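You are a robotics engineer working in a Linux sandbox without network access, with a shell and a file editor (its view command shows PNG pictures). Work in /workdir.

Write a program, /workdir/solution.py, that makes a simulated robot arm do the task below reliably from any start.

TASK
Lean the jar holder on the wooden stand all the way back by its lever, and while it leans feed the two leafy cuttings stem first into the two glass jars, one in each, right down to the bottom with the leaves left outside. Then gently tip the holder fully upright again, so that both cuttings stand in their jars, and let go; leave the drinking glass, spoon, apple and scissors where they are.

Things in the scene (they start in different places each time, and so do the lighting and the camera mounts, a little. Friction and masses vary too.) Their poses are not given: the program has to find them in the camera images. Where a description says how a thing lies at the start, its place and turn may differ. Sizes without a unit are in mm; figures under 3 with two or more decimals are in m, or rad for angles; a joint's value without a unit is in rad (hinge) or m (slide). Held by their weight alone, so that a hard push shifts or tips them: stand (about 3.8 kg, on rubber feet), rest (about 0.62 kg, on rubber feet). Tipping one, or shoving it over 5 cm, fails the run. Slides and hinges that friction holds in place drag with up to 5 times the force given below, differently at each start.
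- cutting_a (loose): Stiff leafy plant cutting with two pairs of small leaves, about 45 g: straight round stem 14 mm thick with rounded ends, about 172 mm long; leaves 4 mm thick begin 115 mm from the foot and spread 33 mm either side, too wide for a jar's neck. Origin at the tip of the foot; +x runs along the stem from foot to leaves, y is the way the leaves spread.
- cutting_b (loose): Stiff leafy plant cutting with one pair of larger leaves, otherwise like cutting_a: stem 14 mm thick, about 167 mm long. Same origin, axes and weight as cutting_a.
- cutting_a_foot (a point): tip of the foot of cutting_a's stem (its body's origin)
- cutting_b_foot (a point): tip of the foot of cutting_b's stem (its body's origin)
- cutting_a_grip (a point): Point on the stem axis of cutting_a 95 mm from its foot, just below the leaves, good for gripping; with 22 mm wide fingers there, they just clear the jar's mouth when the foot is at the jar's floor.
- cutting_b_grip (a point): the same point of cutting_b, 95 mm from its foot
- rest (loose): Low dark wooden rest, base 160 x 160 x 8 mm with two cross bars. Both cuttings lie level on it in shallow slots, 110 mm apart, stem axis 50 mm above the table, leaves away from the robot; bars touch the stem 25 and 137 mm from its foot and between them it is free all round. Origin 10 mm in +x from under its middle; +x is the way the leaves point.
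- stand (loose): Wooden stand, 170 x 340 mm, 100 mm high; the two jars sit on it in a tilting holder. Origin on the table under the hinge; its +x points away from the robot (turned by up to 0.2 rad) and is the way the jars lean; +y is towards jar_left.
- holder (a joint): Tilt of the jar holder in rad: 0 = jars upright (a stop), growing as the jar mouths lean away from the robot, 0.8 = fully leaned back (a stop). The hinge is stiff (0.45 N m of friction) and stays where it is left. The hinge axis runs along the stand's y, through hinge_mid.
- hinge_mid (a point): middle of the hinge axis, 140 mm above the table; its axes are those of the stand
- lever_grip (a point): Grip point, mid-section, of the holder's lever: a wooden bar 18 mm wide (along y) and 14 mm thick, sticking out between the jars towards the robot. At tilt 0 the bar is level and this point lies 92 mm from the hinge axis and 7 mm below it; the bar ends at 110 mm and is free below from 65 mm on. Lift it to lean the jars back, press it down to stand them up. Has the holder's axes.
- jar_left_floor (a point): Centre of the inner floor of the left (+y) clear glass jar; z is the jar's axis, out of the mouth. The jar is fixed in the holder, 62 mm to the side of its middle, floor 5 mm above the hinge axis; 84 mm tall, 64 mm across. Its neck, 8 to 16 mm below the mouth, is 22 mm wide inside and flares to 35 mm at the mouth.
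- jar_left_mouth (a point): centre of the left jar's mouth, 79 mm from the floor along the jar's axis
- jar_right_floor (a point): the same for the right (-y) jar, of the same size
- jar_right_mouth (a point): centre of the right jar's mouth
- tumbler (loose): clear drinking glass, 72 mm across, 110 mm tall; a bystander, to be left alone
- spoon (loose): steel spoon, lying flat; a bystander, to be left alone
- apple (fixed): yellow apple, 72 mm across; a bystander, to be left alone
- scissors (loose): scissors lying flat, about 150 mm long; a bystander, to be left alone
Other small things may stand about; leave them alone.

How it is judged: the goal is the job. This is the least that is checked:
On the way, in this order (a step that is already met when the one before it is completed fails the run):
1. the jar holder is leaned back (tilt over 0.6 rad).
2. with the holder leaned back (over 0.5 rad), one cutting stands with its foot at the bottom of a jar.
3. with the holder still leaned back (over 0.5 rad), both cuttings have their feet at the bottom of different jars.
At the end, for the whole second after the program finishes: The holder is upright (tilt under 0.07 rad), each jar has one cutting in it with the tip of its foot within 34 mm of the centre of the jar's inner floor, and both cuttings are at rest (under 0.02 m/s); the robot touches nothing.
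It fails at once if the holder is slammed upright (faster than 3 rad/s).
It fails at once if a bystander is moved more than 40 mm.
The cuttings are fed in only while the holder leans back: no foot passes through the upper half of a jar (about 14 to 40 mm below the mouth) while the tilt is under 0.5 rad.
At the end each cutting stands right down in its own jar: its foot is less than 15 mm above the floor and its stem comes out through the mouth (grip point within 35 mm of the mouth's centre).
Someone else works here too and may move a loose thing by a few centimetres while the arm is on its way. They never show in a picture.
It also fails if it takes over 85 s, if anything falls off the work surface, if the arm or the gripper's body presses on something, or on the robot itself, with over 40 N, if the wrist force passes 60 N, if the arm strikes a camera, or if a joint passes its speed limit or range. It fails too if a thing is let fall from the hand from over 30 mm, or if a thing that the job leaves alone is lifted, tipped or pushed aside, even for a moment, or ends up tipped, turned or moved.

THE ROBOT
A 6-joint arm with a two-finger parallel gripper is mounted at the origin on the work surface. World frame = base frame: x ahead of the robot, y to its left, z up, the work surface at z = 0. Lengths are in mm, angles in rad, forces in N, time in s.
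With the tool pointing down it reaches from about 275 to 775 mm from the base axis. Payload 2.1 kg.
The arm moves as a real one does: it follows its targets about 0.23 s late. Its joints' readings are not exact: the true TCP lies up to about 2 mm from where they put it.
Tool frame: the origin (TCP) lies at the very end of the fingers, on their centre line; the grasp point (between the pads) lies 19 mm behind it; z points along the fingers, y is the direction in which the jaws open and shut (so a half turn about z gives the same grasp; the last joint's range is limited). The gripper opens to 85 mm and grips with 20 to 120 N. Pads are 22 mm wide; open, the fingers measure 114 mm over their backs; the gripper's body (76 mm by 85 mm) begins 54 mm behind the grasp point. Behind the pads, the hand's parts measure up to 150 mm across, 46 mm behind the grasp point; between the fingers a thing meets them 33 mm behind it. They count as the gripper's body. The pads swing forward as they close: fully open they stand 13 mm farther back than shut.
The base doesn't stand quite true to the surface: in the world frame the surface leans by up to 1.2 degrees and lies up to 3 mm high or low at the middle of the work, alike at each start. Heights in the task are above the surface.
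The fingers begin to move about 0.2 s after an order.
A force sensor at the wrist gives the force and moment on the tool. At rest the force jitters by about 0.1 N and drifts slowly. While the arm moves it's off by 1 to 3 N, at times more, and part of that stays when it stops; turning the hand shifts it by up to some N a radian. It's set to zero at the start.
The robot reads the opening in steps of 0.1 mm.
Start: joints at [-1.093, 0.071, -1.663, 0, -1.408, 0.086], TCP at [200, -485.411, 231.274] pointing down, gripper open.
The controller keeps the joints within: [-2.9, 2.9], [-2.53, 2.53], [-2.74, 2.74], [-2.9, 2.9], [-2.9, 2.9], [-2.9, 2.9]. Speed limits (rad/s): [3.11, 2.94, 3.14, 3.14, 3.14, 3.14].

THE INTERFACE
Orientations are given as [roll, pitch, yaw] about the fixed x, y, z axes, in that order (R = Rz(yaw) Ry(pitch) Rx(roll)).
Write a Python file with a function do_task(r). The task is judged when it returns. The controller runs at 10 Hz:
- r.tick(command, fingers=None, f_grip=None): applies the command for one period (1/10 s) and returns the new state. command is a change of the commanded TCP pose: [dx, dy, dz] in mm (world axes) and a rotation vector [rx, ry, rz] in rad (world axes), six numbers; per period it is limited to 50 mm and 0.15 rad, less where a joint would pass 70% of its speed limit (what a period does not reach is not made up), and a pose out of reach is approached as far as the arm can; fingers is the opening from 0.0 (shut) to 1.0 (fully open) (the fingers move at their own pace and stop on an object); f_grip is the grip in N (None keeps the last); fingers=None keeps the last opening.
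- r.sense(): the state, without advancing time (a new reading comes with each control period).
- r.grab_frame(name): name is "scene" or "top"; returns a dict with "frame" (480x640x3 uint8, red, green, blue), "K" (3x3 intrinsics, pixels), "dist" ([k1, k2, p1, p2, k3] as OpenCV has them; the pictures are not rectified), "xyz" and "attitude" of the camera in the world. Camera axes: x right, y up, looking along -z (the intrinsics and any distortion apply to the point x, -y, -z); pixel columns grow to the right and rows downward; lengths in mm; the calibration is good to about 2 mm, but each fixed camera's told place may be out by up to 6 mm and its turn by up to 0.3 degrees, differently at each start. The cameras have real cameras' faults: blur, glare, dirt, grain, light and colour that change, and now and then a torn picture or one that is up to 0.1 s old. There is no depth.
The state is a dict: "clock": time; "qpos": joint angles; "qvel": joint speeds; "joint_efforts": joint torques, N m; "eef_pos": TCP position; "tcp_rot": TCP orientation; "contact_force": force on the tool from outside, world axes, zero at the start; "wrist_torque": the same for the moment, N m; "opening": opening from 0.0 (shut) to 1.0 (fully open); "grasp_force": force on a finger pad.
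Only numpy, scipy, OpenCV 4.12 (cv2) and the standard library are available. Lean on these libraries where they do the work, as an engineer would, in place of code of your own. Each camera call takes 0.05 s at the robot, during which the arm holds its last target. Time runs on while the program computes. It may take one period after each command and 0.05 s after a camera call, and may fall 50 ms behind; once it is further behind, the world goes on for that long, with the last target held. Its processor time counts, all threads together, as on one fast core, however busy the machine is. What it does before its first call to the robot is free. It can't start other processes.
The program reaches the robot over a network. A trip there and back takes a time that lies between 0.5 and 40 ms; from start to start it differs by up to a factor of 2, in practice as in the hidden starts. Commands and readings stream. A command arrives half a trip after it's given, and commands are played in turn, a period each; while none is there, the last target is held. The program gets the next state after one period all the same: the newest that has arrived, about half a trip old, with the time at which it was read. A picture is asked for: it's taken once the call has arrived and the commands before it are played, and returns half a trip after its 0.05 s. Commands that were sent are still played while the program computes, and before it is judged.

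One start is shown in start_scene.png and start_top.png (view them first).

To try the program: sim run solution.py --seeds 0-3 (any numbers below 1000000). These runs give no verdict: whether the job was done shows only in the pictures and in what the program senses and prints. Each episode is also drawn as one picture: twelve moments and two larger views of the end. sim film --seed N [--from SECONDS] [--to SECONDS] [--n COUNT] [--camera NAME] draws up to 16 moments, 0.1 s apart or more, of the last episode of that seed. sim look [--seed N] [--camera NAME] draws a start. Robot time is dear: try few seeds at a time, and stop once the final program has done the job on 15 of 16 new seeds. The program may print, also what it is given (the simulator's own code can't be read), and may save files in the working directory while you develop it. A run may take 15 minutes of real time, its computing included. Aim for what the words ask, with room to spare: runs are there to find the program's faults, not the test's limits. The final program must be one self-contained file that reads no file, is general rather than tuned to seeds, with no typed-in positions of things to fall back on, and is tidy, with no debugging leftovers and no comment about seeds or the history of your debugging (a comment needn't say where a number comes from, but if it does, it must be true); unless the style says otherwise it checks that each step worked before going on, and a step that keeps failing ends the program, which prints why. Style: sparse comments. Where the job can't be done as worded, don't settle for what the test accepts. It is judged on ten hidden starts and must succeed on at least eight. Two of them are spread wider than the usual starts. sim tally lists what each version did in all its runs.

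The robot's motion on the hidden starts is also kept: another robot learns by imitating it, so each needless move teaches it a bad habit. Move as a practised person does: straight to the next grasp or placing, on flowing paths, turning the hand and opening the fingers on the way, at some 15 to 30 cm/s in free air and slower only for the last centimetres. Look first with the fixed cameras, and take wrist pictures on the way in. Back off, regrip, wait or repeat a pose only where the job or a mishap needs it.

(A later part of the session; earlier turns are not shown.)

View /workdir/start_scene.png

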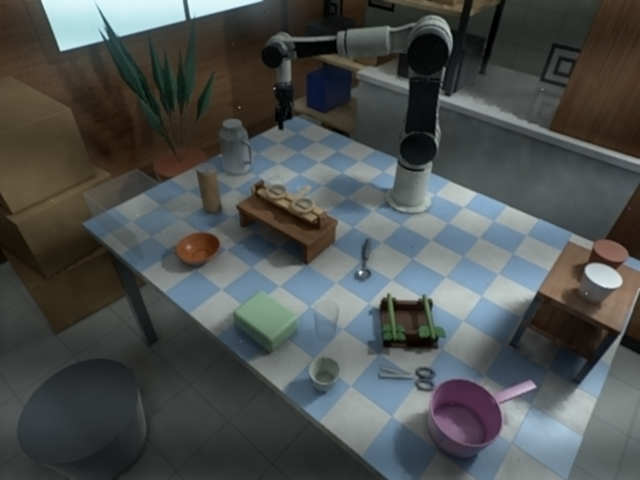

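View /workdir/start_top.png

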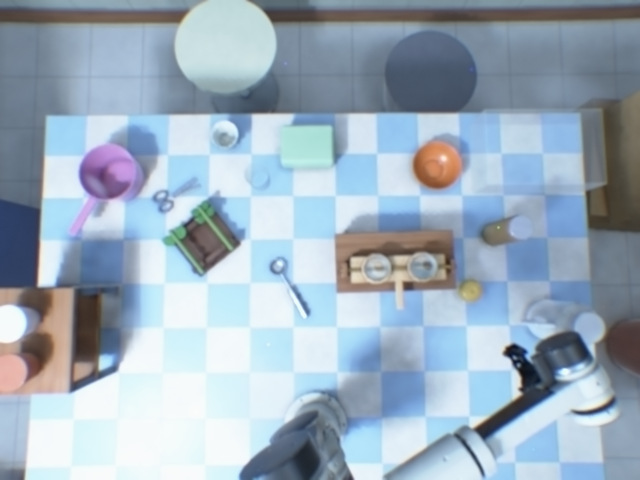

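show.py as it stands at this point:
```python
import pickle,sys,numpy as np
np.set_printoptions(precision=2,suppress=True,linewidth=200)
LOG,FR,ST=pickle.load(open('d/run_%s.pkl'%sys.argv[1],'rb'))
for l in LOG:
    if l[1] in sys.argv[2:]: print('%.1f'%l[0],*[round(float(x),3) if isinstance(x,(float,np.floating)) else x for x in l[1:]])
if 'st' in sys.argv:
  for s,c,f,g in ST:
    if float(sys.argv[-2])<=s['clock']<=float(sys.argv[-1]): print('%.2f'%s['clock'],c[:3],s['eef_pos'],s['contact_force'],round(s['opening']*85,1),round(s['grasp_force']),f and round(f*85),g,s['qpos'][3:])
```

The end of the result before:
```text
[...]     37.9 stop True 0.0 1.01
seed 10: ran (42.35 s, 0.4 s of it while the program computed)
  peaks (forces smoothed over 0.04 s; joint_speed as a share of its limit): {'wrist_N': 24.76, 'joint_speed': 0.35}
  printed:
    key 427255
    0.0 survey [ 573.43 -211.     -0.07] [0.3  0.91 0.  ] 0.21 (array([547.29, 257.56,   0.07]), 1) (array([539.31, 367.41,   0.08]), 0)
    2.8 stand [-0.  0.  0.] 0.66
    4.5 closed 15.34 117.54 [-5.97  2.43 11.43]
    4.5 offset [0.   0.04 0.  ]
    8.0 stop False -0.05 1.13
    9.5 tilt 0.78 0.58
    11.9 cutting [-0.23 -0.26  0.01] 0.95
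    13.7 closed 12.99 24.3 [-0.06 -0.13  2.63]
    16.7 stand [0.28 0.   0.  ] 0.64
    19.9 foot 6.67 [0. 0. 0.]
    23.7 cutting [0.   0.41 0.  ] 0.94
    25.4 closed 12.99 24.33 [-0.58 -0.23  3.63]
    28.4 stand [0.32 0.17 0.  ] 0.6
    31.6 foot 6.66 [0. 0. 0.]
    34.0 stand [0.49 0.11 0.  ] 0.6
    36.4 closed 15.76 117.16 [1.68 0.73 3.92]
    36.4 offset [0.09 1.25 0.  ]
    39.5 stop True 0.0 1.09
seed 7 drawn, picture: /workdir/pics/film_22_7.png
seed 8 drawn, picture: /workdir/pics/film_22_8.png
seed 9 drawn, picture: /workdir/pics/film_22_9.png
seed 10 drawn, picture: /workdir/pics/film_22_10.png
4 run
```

```bash
cd /workdir; python3 show.py 430791 st 2.7 5.3;  python3 show.py 445671 st 2.2 4.7; for k in 415850 427255 430791 445671; do echo $k; python3 show.py $k sw | awk '$1<10'; done; sim film --seed 9 --from 2.6 --to 4.1 --n 16
```

```text
2.78 [ 8.95 14.91 -2.47] [ 337.96 -239.57  234.4 ] [ 1.87 -0.6  -0.54] 48.0 0 48 None [ 0.11 -1.29 -0.56]
2.88 [ 9.21 14.83 -3.75] [ 346.71 -224.65  232.84] [ 1.57 -0.22  0.61] 48.0 0 48 None [ 0.13 -1.28 -0.6 ]
2.98 [ 9.63 14.24 -6.95] [ 355.63 -209.77  230.63] [ 1.67 -0.13  0.74] 48.0 0 48 None [ 0.14 -1.27 -0.64]
3.08 [  7.65   5.76 -18.79] [ 364.84 -195.1   227.26] [ 1.86 -2.34  0.81] 48.0 0 48 None [ 0.16 -1.26 -0.68]
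3.27 [  5.56   1.51 -20.03] [ 380.07 -174.28  212.1 ] [ 2.37  1.31 -0.46] 48.0 0 48 None [ 0.18 -1.22 -0.73]
3.37 [  4.77   1.3  -17.19] [ 385.2  -169.46  201.72] [ 2.35  0.71 -0.  ] 48.0 0 48 None [ 0.19 -1.19 -0.74]
3.47 [  3.54   0.96 -12.77] [ 390.13 -166.87  187.97] [0.95 0.71 0.72] 48.0 0 48 None [ 0.19 -1.16 -0.75]
3.57 [ 2.48  0.67 -8.94] [ 394.43 -164.8   172.5 ] [1.92 0.98 0.21] 48.0 0 48 None [ 0.19 -1.12 -0.75]
3.67 [ 1.74  0.47 -6.26] [ 398.03 -163.25  158.67] [2.94 0.35 0.74] 48.0 0 48 None [ 0.2  -1.09 -0.75]
3.77 [ 1.22  0.33 -4.38] [ 400.96 -162.18  147.82] [ 2.16 -0.37  0.16] 48.0 0 48 None [ 0.2  -1.06 -0.75]
3.87 [ 0.85  0.23 -3.07] [ 403.3  -161.49  139.87] [ 3.44 -0.19  0.11] 48.0 0 48 None [ 0.2  -1.04 -0.76]
3.97 [ 0.6   0.16 -2.15] [ 405.03 -161.02  134.15] [ 2.36  0.73 -0.23] 48.0 0 48 None [ 0.2  -1.03 -0.76]
4.07 [ 0.32  0.09 -1.16] [ 406.24 -160.68  130.  ] [2.15 0.86 0.28] 48.0 0 48 None [ 0.2  -1.01 -0.76]
4.17 [0. 0. 0.] [ 407.09 -160.43  127.1 ] [2.21 0.02 0.04] 48.0 0 None None [ 0.2  -1.01 -0.76]
4.27 [0. 0. 0.] [ 407.55 -160.26  125.24] [ 2.3   0.29 -0.12] 48.0 0 0.0 20.0 [ 0.2  -1.   -0.76]
4.37 [0. 0. 0.] [ 407.82 -160.2   124.39] [2.25 0.6  0.13] 48.0 0 None None [ 0.2  -1.   -0.76]
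4.47 [0. 0. 0.] [ 407.95 -160.16  124.03] [2.23 0.29 0.3 ] 39.7 0 None None [ 0.2  -1.   -0.76]
4.57 [0. 0. 0.] [ 407.51 -158.11  123.7 ] [-3.47 14.22 10.73] 25.0 7 None None [ 0.21 -1.   -0.76]
4.67 [-0.18  0.67  0.  ] [ 407.9  -158.54  123.78] [-4.61  8.7   8.33] 17.5 23 None None [ 0.21 -1.   -0.76]
4.77 [-0.12  0.43  0.  ] [ 407.89 -158.54  123.76] [-4.08  8.1   9.92] 17.5 23 None None [ 0.21 -1.   -0.76]
4.87 [-0.11  0.4   0.  ] [ 407.85 -158.49  123.69] [-3.45  5.43 11.09] 17.5 23 None None [ 0.21 -1.   -0.76]
4.97 [-0.07  0.26  0.  ] [ 407.86 -158.46  123.72] [-2.48  3.25  9.72] 17.5 23 None None [ 0.21 -1.   -0.76]
5.07 [-0.04  0.15  0.  ] [ 407.86 -158.44  123.73] [-1.19  0.94  7.92] 17.5 23 None None [ 0.2  -1.   -0.75]
5.17 [0. 0. 0.] [ 407.77 -158.43  123.75] [-1.43 -1.02  7.24] 15.4 117 None 120.0 [ 0.2  -1.   -0.75]
5.27 [-0.17 -0.04  0.71] [ 407.78 -158.42  123.77] [-0.73 -1.9   6.8 ] 15.4 117 None None [ 0.2  -1.   -0.75]
2.27 [11.2  13.14 -2.78] [ 341.1  -307.04  235.11] [-0.12  0.79  0.12] 48.0 0 48 None [ 0.09 -1.25 -0.45]
2.38 [11.52 12.93 -4.54] [ 352.05 -293.81  233.56] [0.27 1.12 1.73] 48.0 0 48 None [ 0.11 -1.24 -0.49]
2.48 [11.58 11.21 -9.63] [ 363.17 -280.68  231.18] [-0.41  1.18  1.13] 48.0 0 48 None [ 0.12 -1.23 -0.54]
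2.58 [  6.98   1.3  -21.32] [ 374.62 -267.97  227.32] [-0.47  0.37  1.29] 48.0 0 48 None [ 0.14 -1.21 -0.58]
2.77 [  5.53   0.21 -19.24] [ 392.99 -251.3   208.6 ] [-0.18  1.46 -0.41] 48.0 0 48 None [ 0.16 -1.16 -0.64]
2.87 [  4.71   0.18 -16.39] [ 398.08 -248.45  197.65] [-0.33  1.29  1.  ] 48.0 0 48 None [ 0.17 -1.13 -0.65]
2.97 [  3.3    0.12 -11.48] [ 403.   -247.55  184.45] [-0.12  0.78  0.6 ] 48.0 0 48 None [ 0.17 -1.1  -0.66]
3.07 [ 2.31  0.09 -8.04] [ 407.28 -246.69  169.49] [-0.85  0.   -0.3 ] 48.0 0 48 None [ 0.18 -1.06 -0.66]
3.17 [ 1.62  0.06 -5.63] [ 410.85 -246.1   156.26] [-0.77  1.03 -0.74] 48.0 0 48 None [ 0.18 -1.03 -0.66]
3.27 [ 1.13  0.04 -3.94] [ 413.78 -245.81  146.06] [-0.44  1.1  -0.11] 48.0 0 48 None [ 0.18 -1.01 -0.66]
3.37 [ 0.79  0.03 -2.76] [ 416.02 -245.68  138.6 ] [-0.9   1.16  0.87] 48.0 0 48 None [ 0.18 -0.99 -0.66]
3.47 [ 0.55  0.02 -1.93] [ 417.65 -245.61  133.24] [-1.01  0.71 -0.8 ] 48.0 0 48 None [ 0.18 -0.98 -0.66]
3.57 [ 0.19  0.01 -0.66] [ 418.82 -245.57  129.4 ] [-0.27  0.86 -0.3 ] 48.0 0 48 None [ 0.18 -0.97 -0.66]
3.67 [0. 0. 0.] [ 419.58 -245.51  126.7 ] [-0.74  0.9   0.07] 48.0 0 None None [ 0.18 -0.96 -0.66]
3.77 [0. 0. 0.] [ 420.02 -245.47  125.09] [-0.52  0.69 -0.07] 48.0 0 0.0 20.0 [ 0.18 -0.96 -0.66]
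3.87 [0. 0. 0.] [ 420.25 -245.47  124.38] [-0.46  0.72  0.18] 48.0 0 None None [ 0.18 -0.96 -0.66]
3.97 [0. 0. 0.] [ 420.45 -246.4   124.38] [ -9.33 -20.51  12.06] 41.1 9 None None [ 0.18 -0.96 -0.66]
4.07 [ 0.04 -0.99  0.  ] [ 421.44 -248.69  125.43] [ -3.   -17.18  13.85] 26.3 9 None None [ 0.18 -0.95 -0.66]
4.17 [ 0.03 -0.84  0.  ] [ 421.86 -248.34  125.7 ] [ -3.54 -10.96  14.59] 17.6 23 None None [ 0.18 -0.95 -0.66]
4.27 [ 0.02 -0.53  0.  ] [ 421.87 -248.41  125.71] [-3.23 -7.38 14.32] 17.6 23 None None [ 0.18 -0.95 -0.66]
4.37 [ 0.01 -0.35  0.  ] [ 421.87 -248.43  125.66] [-3.79 -3.03 15.24] 17.6 24 None None [ 0.18 -0.95 -0.67]
4.47 [ 0.   -0.13  0.  ] [ 421.84 -248.48  125.49] [-4.04 -0.16 16.03] 17.6 24 None None [ 0.18 -0.95 -0.67]
4.57 [0. 0. 0.] [ 421.77 -248.52  125.39] [-5.95  2.18 18.21] 15.8 117 None 120.0 [ 0.19 -0.95 -0.67]
4.67 [-0.21 -0.    0.99] [ 421.77 -248.54  125.39] [-6.07  3.63 18.43] 15.8 117 None None [ 0.19 -0.96 -0.67]
415850
4.3 sw 0.19 0.61 -1.045 [-8.05  0.56  9.28] [0. 0. 0.] 15.655
4.4 sw 0.197 0.601 -1.068 [-8.08  0.49  9.3 ] [-0.13  0.03  0.19] 15.655
4.5 sw 0.211 0.586 -0.368 [-1.91 -0.2   3.18] [-0.26  0.05  0.37] 15.655
4.6 sw 0.232 0.565 0.942 [ 7.22 -0.25 -6.38] [-0.27  0.06  0.38] 15.655
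4.7 sw 0.26 0.538 1.005 [ 7.48  0.09 -5.95] [-0.15  0.03  0.26] 15.655
4.8 sw 0.295 0.503 1.0 [ 6.86  0.09 -5.41] [-0.02  0.01  0.15] 15.655
4.9 sw 0.333 0.466 1.05 [ 5.69  0.24 -5.41] [ 0.08 -0.02  0.06] 15.655
5.0 sw 0.371 0.429 0.899 [ 2.81  0.44 -3.6 ] [ 0.16 -0.03 -0.03] 15.655
5.1 sw 0.409 0.391 1.004 [-0.17  0.65 -3.74] [ 0.19 -0.04 -0.06] 15.655
5.2 sw 0.447 0.353 0.917 [-2.19  0.51 -3.14] [ 0.18 -0.04 -0.08] 15.655
5.3 sw 0.485 0.315 0.769 [-4.44  1.18 -1.64] [ 0.16 -0.03 -0.07] 15.655
5.4 sw 0.523 0.277 0.858 [-5.44  0.65 -2.32] [ 0.1  -0.02 -0.04] 15.655
5.5 sw 0.561 0.239 0.785 [-6.84  1.92 -1.5 ] [ 0.01 -0.    0.01] 15.655
5.6 sw 0.599 0.201 0.953 [-7.9   1.68 -2.08] [-0.09  0.03  0.08] 15.655
5.7 sw 0.637 0.163 0.955 [-7.96  1.6  -2.13] [-0.22  0.06  0.17] 15.655
5.8 sw 0.673 0.127 0.984 [-8.97  1.56 -1.58] [-0.35  0.09  0.27] 15.655
5.9 sw 0.701 0.099 0.984 [-10.14   1.84  -0.81] [-0.49  0.12  0.38] 15.655
6.0 sw 0.723 0.078 1.017 [-10.46   1.41  -1.11] [-0.65  0.16  0.52] 15.655
6.1 sw 0.74 0.061 0.995 [-10.34   2.    -0.64] [-0.82  0.2   0.67] 15.655
6.2 sw 0.753 0.048 0.933 [-9.5   1.84  0.31] [-0.97  0.25  0.82] 15.655
6.3 sw 0.764 0.037 0.98 [-8.41  1.87  0.63] [-1.11  0.28  0.96] 15.655
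6.4 sw 0.772 0.029 1.075 [-7.04  1.52  0.57] [-1.23  0.32  1.08] 15.655
6.5 sw 0.778 0.023 1.033 [-4.99  1.69  0.42] [-1.33  0.34  1.17] 15.655
6.6 sw 0.784 0.017 1.074 [-3.36  2.49  0.38] [-1.39  0.36  1.23] 15.655
6.7 sw 0.79 0.011 1.025 [-1.1   2.78  0.74] [-1.42  0.39  1.27] 15.655
6.8 sw 0.796 0.005 1.082 [0.89 2.84 0.49] [-1.41  0.42  1.27] 15.655
6.9 sw 0.802 -0.001 1.131 [2.19 3.63 0.65] [-1.4   0.45  1.27] 15.655
7.0 sw 0.808 -0.006 1.251 [3.01 3.41 0.41] [-1.38  0.5   1.26] 15.655
7.1 sw 0.814 -0.012 1.287 [3.75 4.06 0.71] [-1.35  0.54  1.23] 15.655
7.2 sw 0.82 -0.018 1.25 [3.95 4.06 0.68] [-1.3   0.6   1.19] 15.655
7.3 sw 0.826 -0.024 1.245 [3.91 3.9  0.9 ] [-1.24  0.65  1.14] 15.655
7.4 sw 0.832 -0.03 1.192 [4.36 4.13 1.1 ] [-1.19  0.7   1.1 ] 15.655
7.5 sw 0.838 -0.036 1.243 [4.05 3.88 1.12] [-1.13  0.76  1.04] 15.655
7.6 sw 0.844 -0.042 1.208 [4.   3.66 1.41] [-1.07  0.81  1.  ] 15.655
7.7 sw 0.85 -0.048 1.193 [3.65 3.78 1.53] [-1.02  0.85  0.95] 15.655
7.8 sw 0.856 -0.054 1.245 [2.75 3.11 1.55] [-0.98  0.9   0.91] 15.655
427255
4.5 sw 0.21 0.59 -1.093 [-8.38  2.    9.9 ] [0. 0. 0.] 15.336
4.6 sw 0.217 0.581 -1.1 [-8.7  2.2 10.1] [-0.13  0.02  0.2 ] 15.336
4.7 sw 0.231 0.565 -0.424 [-3.37  1.16  4.3 ] [-0.27  0.05  0.42] 15.336
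4.8 sw 0.252 0.544 0.798 [ 6.13 -0.46 -5.46] [-0.3   0.05  0.46] 15.336
4.9 sw 0.28 0.517 0.968 [ 7.86  0.17 -5.73] [-0.21  0.05  0.37] 15.336
5.0 sw 0.315 0.483 1.082 [ 7.3  -1.08 -6.03] [-0.07  0.04  0.26] 15.336
5.1 sw 0.353 0.445 1.28 [ 5.76 -0.89 -6.36] [0.04 0.03 0.14] 15.336
5.2 sw 0.391 0.408 1.088 [ 4.35 -0.46 -5.25] [0.11 0.02 0.03] 15.336
5.3 sw 0.429 0.371 0.988 [ 2.63 -0.42 -4.73] [ 0.15  0.02 -0.05] 15.336
5.4 sw 0.467 0.333 1.063 [ 0.38 -0.38 -4.76] [ 0.16  0.02 -0.1 ] 15.336
5.5 sw 0.505 0.296 1.053 [-1.69  0.3  -4.22] [ 0.14  0.02 -0.14] 15.336
5.6 sw 0.543 0.258 1.011 [-3.3   1.34 -3.57] [ 0.12  0.02 -0.17] 15.336
5.7 sw 0.581 0.22 1.09 [-4.    1.03 -4.05] [ 0.08  0.02 -0.15] 15.336
5.8 sw 0.619 0.182 1.068 [-4.75  0.69 -3.84] [ 0.01  0.03 -0.14] 15.336
5.9 sw 0.657 0.144 1.005 [-5.73  1.61 -3.14] [-0.07  0.03 -0.11] 15.336
6.0 sw 0.689 0.113 1.028 [-6.32  2.39 -3.04] [-0.15  0.04 -0.05] 15.336
6.1 sw 0.714 0.088 1.146 [-6.79  1.24 -4.07] [-0.24  0.07  0.03] 15.336
6.2 sw 0.733 0.069 1.128 [-8.13  1.49 -3.33] [-0.36  0.08  0.09] 15.336
6.3 sw 0.748 0.054 1.044 [-7.72  1.8  -2.8 ] [-0.49  0.09  0.2 ] 15.336
6.4 sw 0.76 0.042 1.19 [-7.85  1.25 -2.81] [-0.6   0.11  0.3 ] 15.336
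6.5 sw 0.769 0.033 1.128 [-6.29  1.56 -2.54] [-0.72  0.11  0.41] 15.336
6.6 sw 0.777 0.026 1.089 [-4.64  1.56 -2.48] [-0.8   0.12  0.49] 15.336
6.7 sw 0.783 0.02 1.206 [-4.05  1.21 -2.66] [-0.86  0.13  0.55] 15.336
6.8 sw 0.789 0.014 1.278 [-2.9   1.83 -3.31] [-0.9   0.13  0.59] 15.336
6.9 sw 0.795 0.008 1.244 [-0.96  2.19 -3.59] [-0.93  0.14  0.61] 15.336
7.0 sw 0.801 0.002 1.242 [ 0.74  2.93 -3.98] [-0.94  0.16  0.6 ] 15.336
7.1 sw 0.807 -0.003 1.235 [ 2.23  2.79 -4.31] [-0.96  0.2   0.59] 15.336
7.2 sw 0.813 -0.009 1.336 [ 2.54  3.62 -4.51] [-0.97  0.23  0.55] 15.336
7.3 sw 0.819 -0.014 1.357 [ 2.98  4.13 -4.3 ] [-0.97  0.28  0.51] 15.336
7.4 sw 0.825 -0.02 1.398 [ 3.48  4.73 -4.42] [-0.97  0.35  0.46] 15.336
7.5 sw 0.831 -0.026 1.407 [ 3.74  4.85 -4.16] [-0.95  0.43  0.4 ] 15.336
7.6 sw 0.837 -0.031 1.401 [ 3.86  4.43 -4.16] [-0.93  0.51  0.34] 15.336
7.7 sw 0.843 -0.037 1.366 [ 3.9   4.41 -3.73] [-0.91  0.58  0.27] 15.336
7.8 sw 0.849 -0.043 1.371 [ 3.88  4.28 -3.68] [-0.88  0.65  0.22] 15.336
7.9 sw 0.855 -0.048 1.44 [ 3.34  4.06 -3.71] [-0.84  0.72  0.16] 15.336
8.0 sw 0.861 -0.054 1.413 [ 3.28  3.63 -3.76] [-0.82  0.78  0.11] 15.336
430791
5.2 sw 0.12 0.68 -0.726 [-4.79 -0.29  6.84] [0. 0. 0.] 15.442
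5.3 sw 0.127 0.672 -0.706 [-4.35 -1.32  6.42] [-0.07 -0.02  0.11] 15.442
5.4 sw 0.141 0.657 -0.545 [-3.49 -1.3   5.48] [-0.13 -0.03  0.2 ] 15.442
5.5 sw 0.162 0.635 0.734 [ 6.71 -4.94 -6.99] [-0.16 -0.04  0.27] 15.336
5.6 sw 0.19 0.609 0.76 [ 6.38 -4.73 -6.3 ] [-0.03 -0.1   0.15] 15.336
5.7 sw 0.225 0.574 0.984 [ 5.28 -5.39 -6.97] [ 0.09 -0.15  0.04] 15.336
5.8 sw 0.263 0.537 0.863 [ 4.65 -5.17 -6.37] [ 0.18 -0.22 -0.07] 15.336
5.9 sw 0.301 0.5 0.792 [ 2.42 -4.96 -5.53] [ 0.26 -0.3  -0.18] 15.336
6.0 sw 0.339 0.463 0.811 [ 0.01 -5.66 -5.33] [ 0.28 -0.38 -0.24] 15.336
6.1 sw 0.377 0.425 0.954 [-2.96 -4.63 -5.34] [ 0.29 -0.49 -0.3 ] 15.336
6.2 sw 0.415 0.388 0.703 [-3.88 -3.41 -4.19] [ 0.26 -0.58 -0.34] 15.336
6.3 sw 0.453 0.35 0.843 [-6.56 -2.04 -4.06] [ 0.21 -0.64 -0.34] 15.336
6.4 sw 0.491 0.312 0.734 [-7.2  -1.4  -3.76] [ 0.09 -0.69 -0.31] 15.336
6.5 sw 0.529 0.275 0.85 [-9.92 -0.35 -3.39] [-0.04 -0.72 -0.26] 15.336
6.6 sw 0.567 0.237 0.778 [-10.51  -0.05  -3.19] [-0.22 -0.77 -0.16] 15.336
6.7 sw 0.605 0.199 0.772 [-11.92   0.57  -2.74] [-0.41 -0.82 -0.04] 15.336
6.8 sw 0.643 0.161 0.88 [-13.15   1.82  -2.89] [-0.61 -0.88  0.1 ] 15.336
6.9 sw 0.679 0.126 0.952 [-14.34   1.65  -2.77] [-0.84 -0.93  0.28] 15.336
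7.0 sw 0.706 0.099 0.943 [-15.55   2.46  -2.2 ] [-1.08 -0.99  0.48] 15.336
7.1 sw 0.728 0.078 0.844 [-15.51   2.92  -2.13] [-1.35 -1.04  0.71] 15.336
7.2 sw 0.745 0.061 0.863 [-16.94   3.54  -0.98] [-1.61 -1.07  0.94] 15.336
7.3 sw 0.759 0.048 0.954 [-15.64   3.02  -1.52] [-1.89 -1.1   1.2 ] 15.336
7.4 sw 0.769 0.038 1.05 [-15.12   3.19  -1.05] [-2.15 -1.13  1.45] 15.336
7.5 sw 0.777 0.03 0.993 [-13.86   3.57   0.12] [-2.4  -1.15  1.68] 15.336
7.6 sw 0.784 0.023 1.027 [-12.1    3.07   0.43] [-2.63 -1.16  1.9 ] 15.336
7.7 sw 0.79 0.018 1.082 [-10.24   2.5    0.45] [-2.82 -1.17  2.09] 15.336
7.8 sw 0.796 0.012 1.031 [-8.45  2.49  1.16] [-2.97 -1.19  2.24] 15.336
7.9 sw 0.802 0.006 1.099 [-6.99  1.96  1.15] [-3.1  -1.2   2.37] 15.336
8.0 sw 0.808 0.0 1.143 [-5.78  1.47  1.23] [-3.19 -1.21  2.46] 15.336
8.1 sw 0.814 -0.005 1.088 [-4.47  1.41  1.41] [-3.26 -1.23  2.54] 15.336
8.2 sw 0.82 -0.011 1.236 [-4.11  2.02  1.49] [-3.31 -1.24  2.6 ] 15.336
8.3 sw 0.826 -0.017 1.183 [-2.91  2.79  1.63] [-3.36 -1.24  2.64] 15.336
8.4 sw 0.832 -0.023 1.206 [-2.16  3.79  1.64] [-3.39 -1.22  2.67] 15.336
8.5 sw 0.838 -0.028 1.153 [-1.51  4.29  2.18] [-3.42 -1.17  2.68] 15.336
8.6 sw 0.844 -0.034 1.286 [-1.47  4.76  1.96] [-3.43 -1.1   2.68] 15.336
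8.7 sw 0.85 -0.04 1.206 [-0.83  5.18  2.39] [-3.45 -1.02  2.68] 15.336
8.8 sw 0.856 -0.045 1.199 [-1.25  5.24  2.67] [-3.48 -0.93  2.68] 15.336
8.9 sw 0.862 -0.051 1.177 [-0.96  5.3   2.78] [-3.5  -0.84  2.68] 15.336
445671
4.6 sw 0.12 0.68 -1.459 [-7.52  1.69 17.5 ] [0. 0. 0.] 15.762
4.7 sw 0.127 0.669 -1.477 [-7.74  3.14 17.66] [-0.11  0.    0.38] 15.762
4.8 sw 0.141 0.651 -1.059 [-5.84  1.15 13.49] [-0.22  0.04  0.76] 15.655
4.9 sw 0.162 0.627 0.21 [3.91 0.75 2.69] [-0.29  0.04  1.04] 15.655
5.0 sw 0.19 0.6 1.099 [10.49 -2.62 -3.26] [-0.23  0.04  1.03] 15.655
5.1 sw 0.225 0.565 1.167 [12.22 -3.24 -4.96] [-0.01  0.02  0.98] 15.655
5.2 sw 0.263 0.527 1.173 [10.55 -4.04 -5.74] [ 0.25 -0.02  0.87] 15.655
5.3 sw 0.301 0.49 1.24 [11.05 -5.38 -7.43] [ 0.45 -0.07  0.75] 15.655
5.4 sw 0.339 0.453 1.16 [10.8  -5.7  -7.92] [ 0.65 -0.16  0.57] 15.655
5.5 sw 0.377 0.416 1.261 [10.02 -6.31 -8.96] [ 0.83 -0.26  0.38] 15.655
5.6 sw 0.415 0.379 1.253 [ 9.83 -6.37 -9.51] [ 0.98 -0.38  0.16] 15.655
5.7 sw 0.453 0.343 1.359 [  9.78  -6.31 -10.66] [ 1.11 -0.49 -0.07] 15.655
5.8 sw 0.491 0.306 1.292 [ 10.27  -5.71 -11.05] [ 1.21 -0.61 -0.34] 15.655
5.9 sw 0.529 0.27 1.355 [ 11.07  -5.11 -12.28] [ 1.32 -0.71 -0.62] 15.549
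6.0 sw 0.567 0.234 1.46 [ 11.09  -4.48 -13.25] [ 1.41 -0.8  -0.94] 15.549
6.1 sw 0.605 0.198 1.384 [ 12.11  -5.14 -13.88] [ 1.48 -0.87 -1.28] 15.549
6.2 sw 0.643 0.162 1.427 [ 12.16  -4.48 -14.56] [ 1.54 -0.96 -1.66] 15.549
6.3 sw 0.679 0.128 1.471 [ 12.04  -3.85 -15.05] [ 1.58 -1.03 -2.05] 15.549
6.4 sw 0.707 0.102 1.491 [ 11.94  -3.3  -14.56] [ 1.6  -1.09 -2.45] 15.549
6.5 sw 0.729 0.082 1.512 [ 10.63  -2.8  -14.11] [ 1.62 -1.13 -2.84] 15.549
6.6 sw 0.747 0.067 1.492 [  9.21  -1.61 -13.57] [ 1.6  -1.17 -3.2 ] 15.549
6.7 sw 0.762 0.054 1.657 [ 11.95  -0.91 -14.51] [ 1.56 -1.17 -3.52] 15.549
6.8 sw 0.774 0.045 1.688 [ 16.52  -1.39 -14.65] [ 1.55 -1.17 -3.91] 15.549
6.9 sw 0.784 0.038 1.813 [ 19.95  -1.08 -15.33] [ 1.62 -1.17 -4.38] 15.549
picture: /workdir/pics/part_1_9.png
```

View /workdir/pics/part_1_9.png

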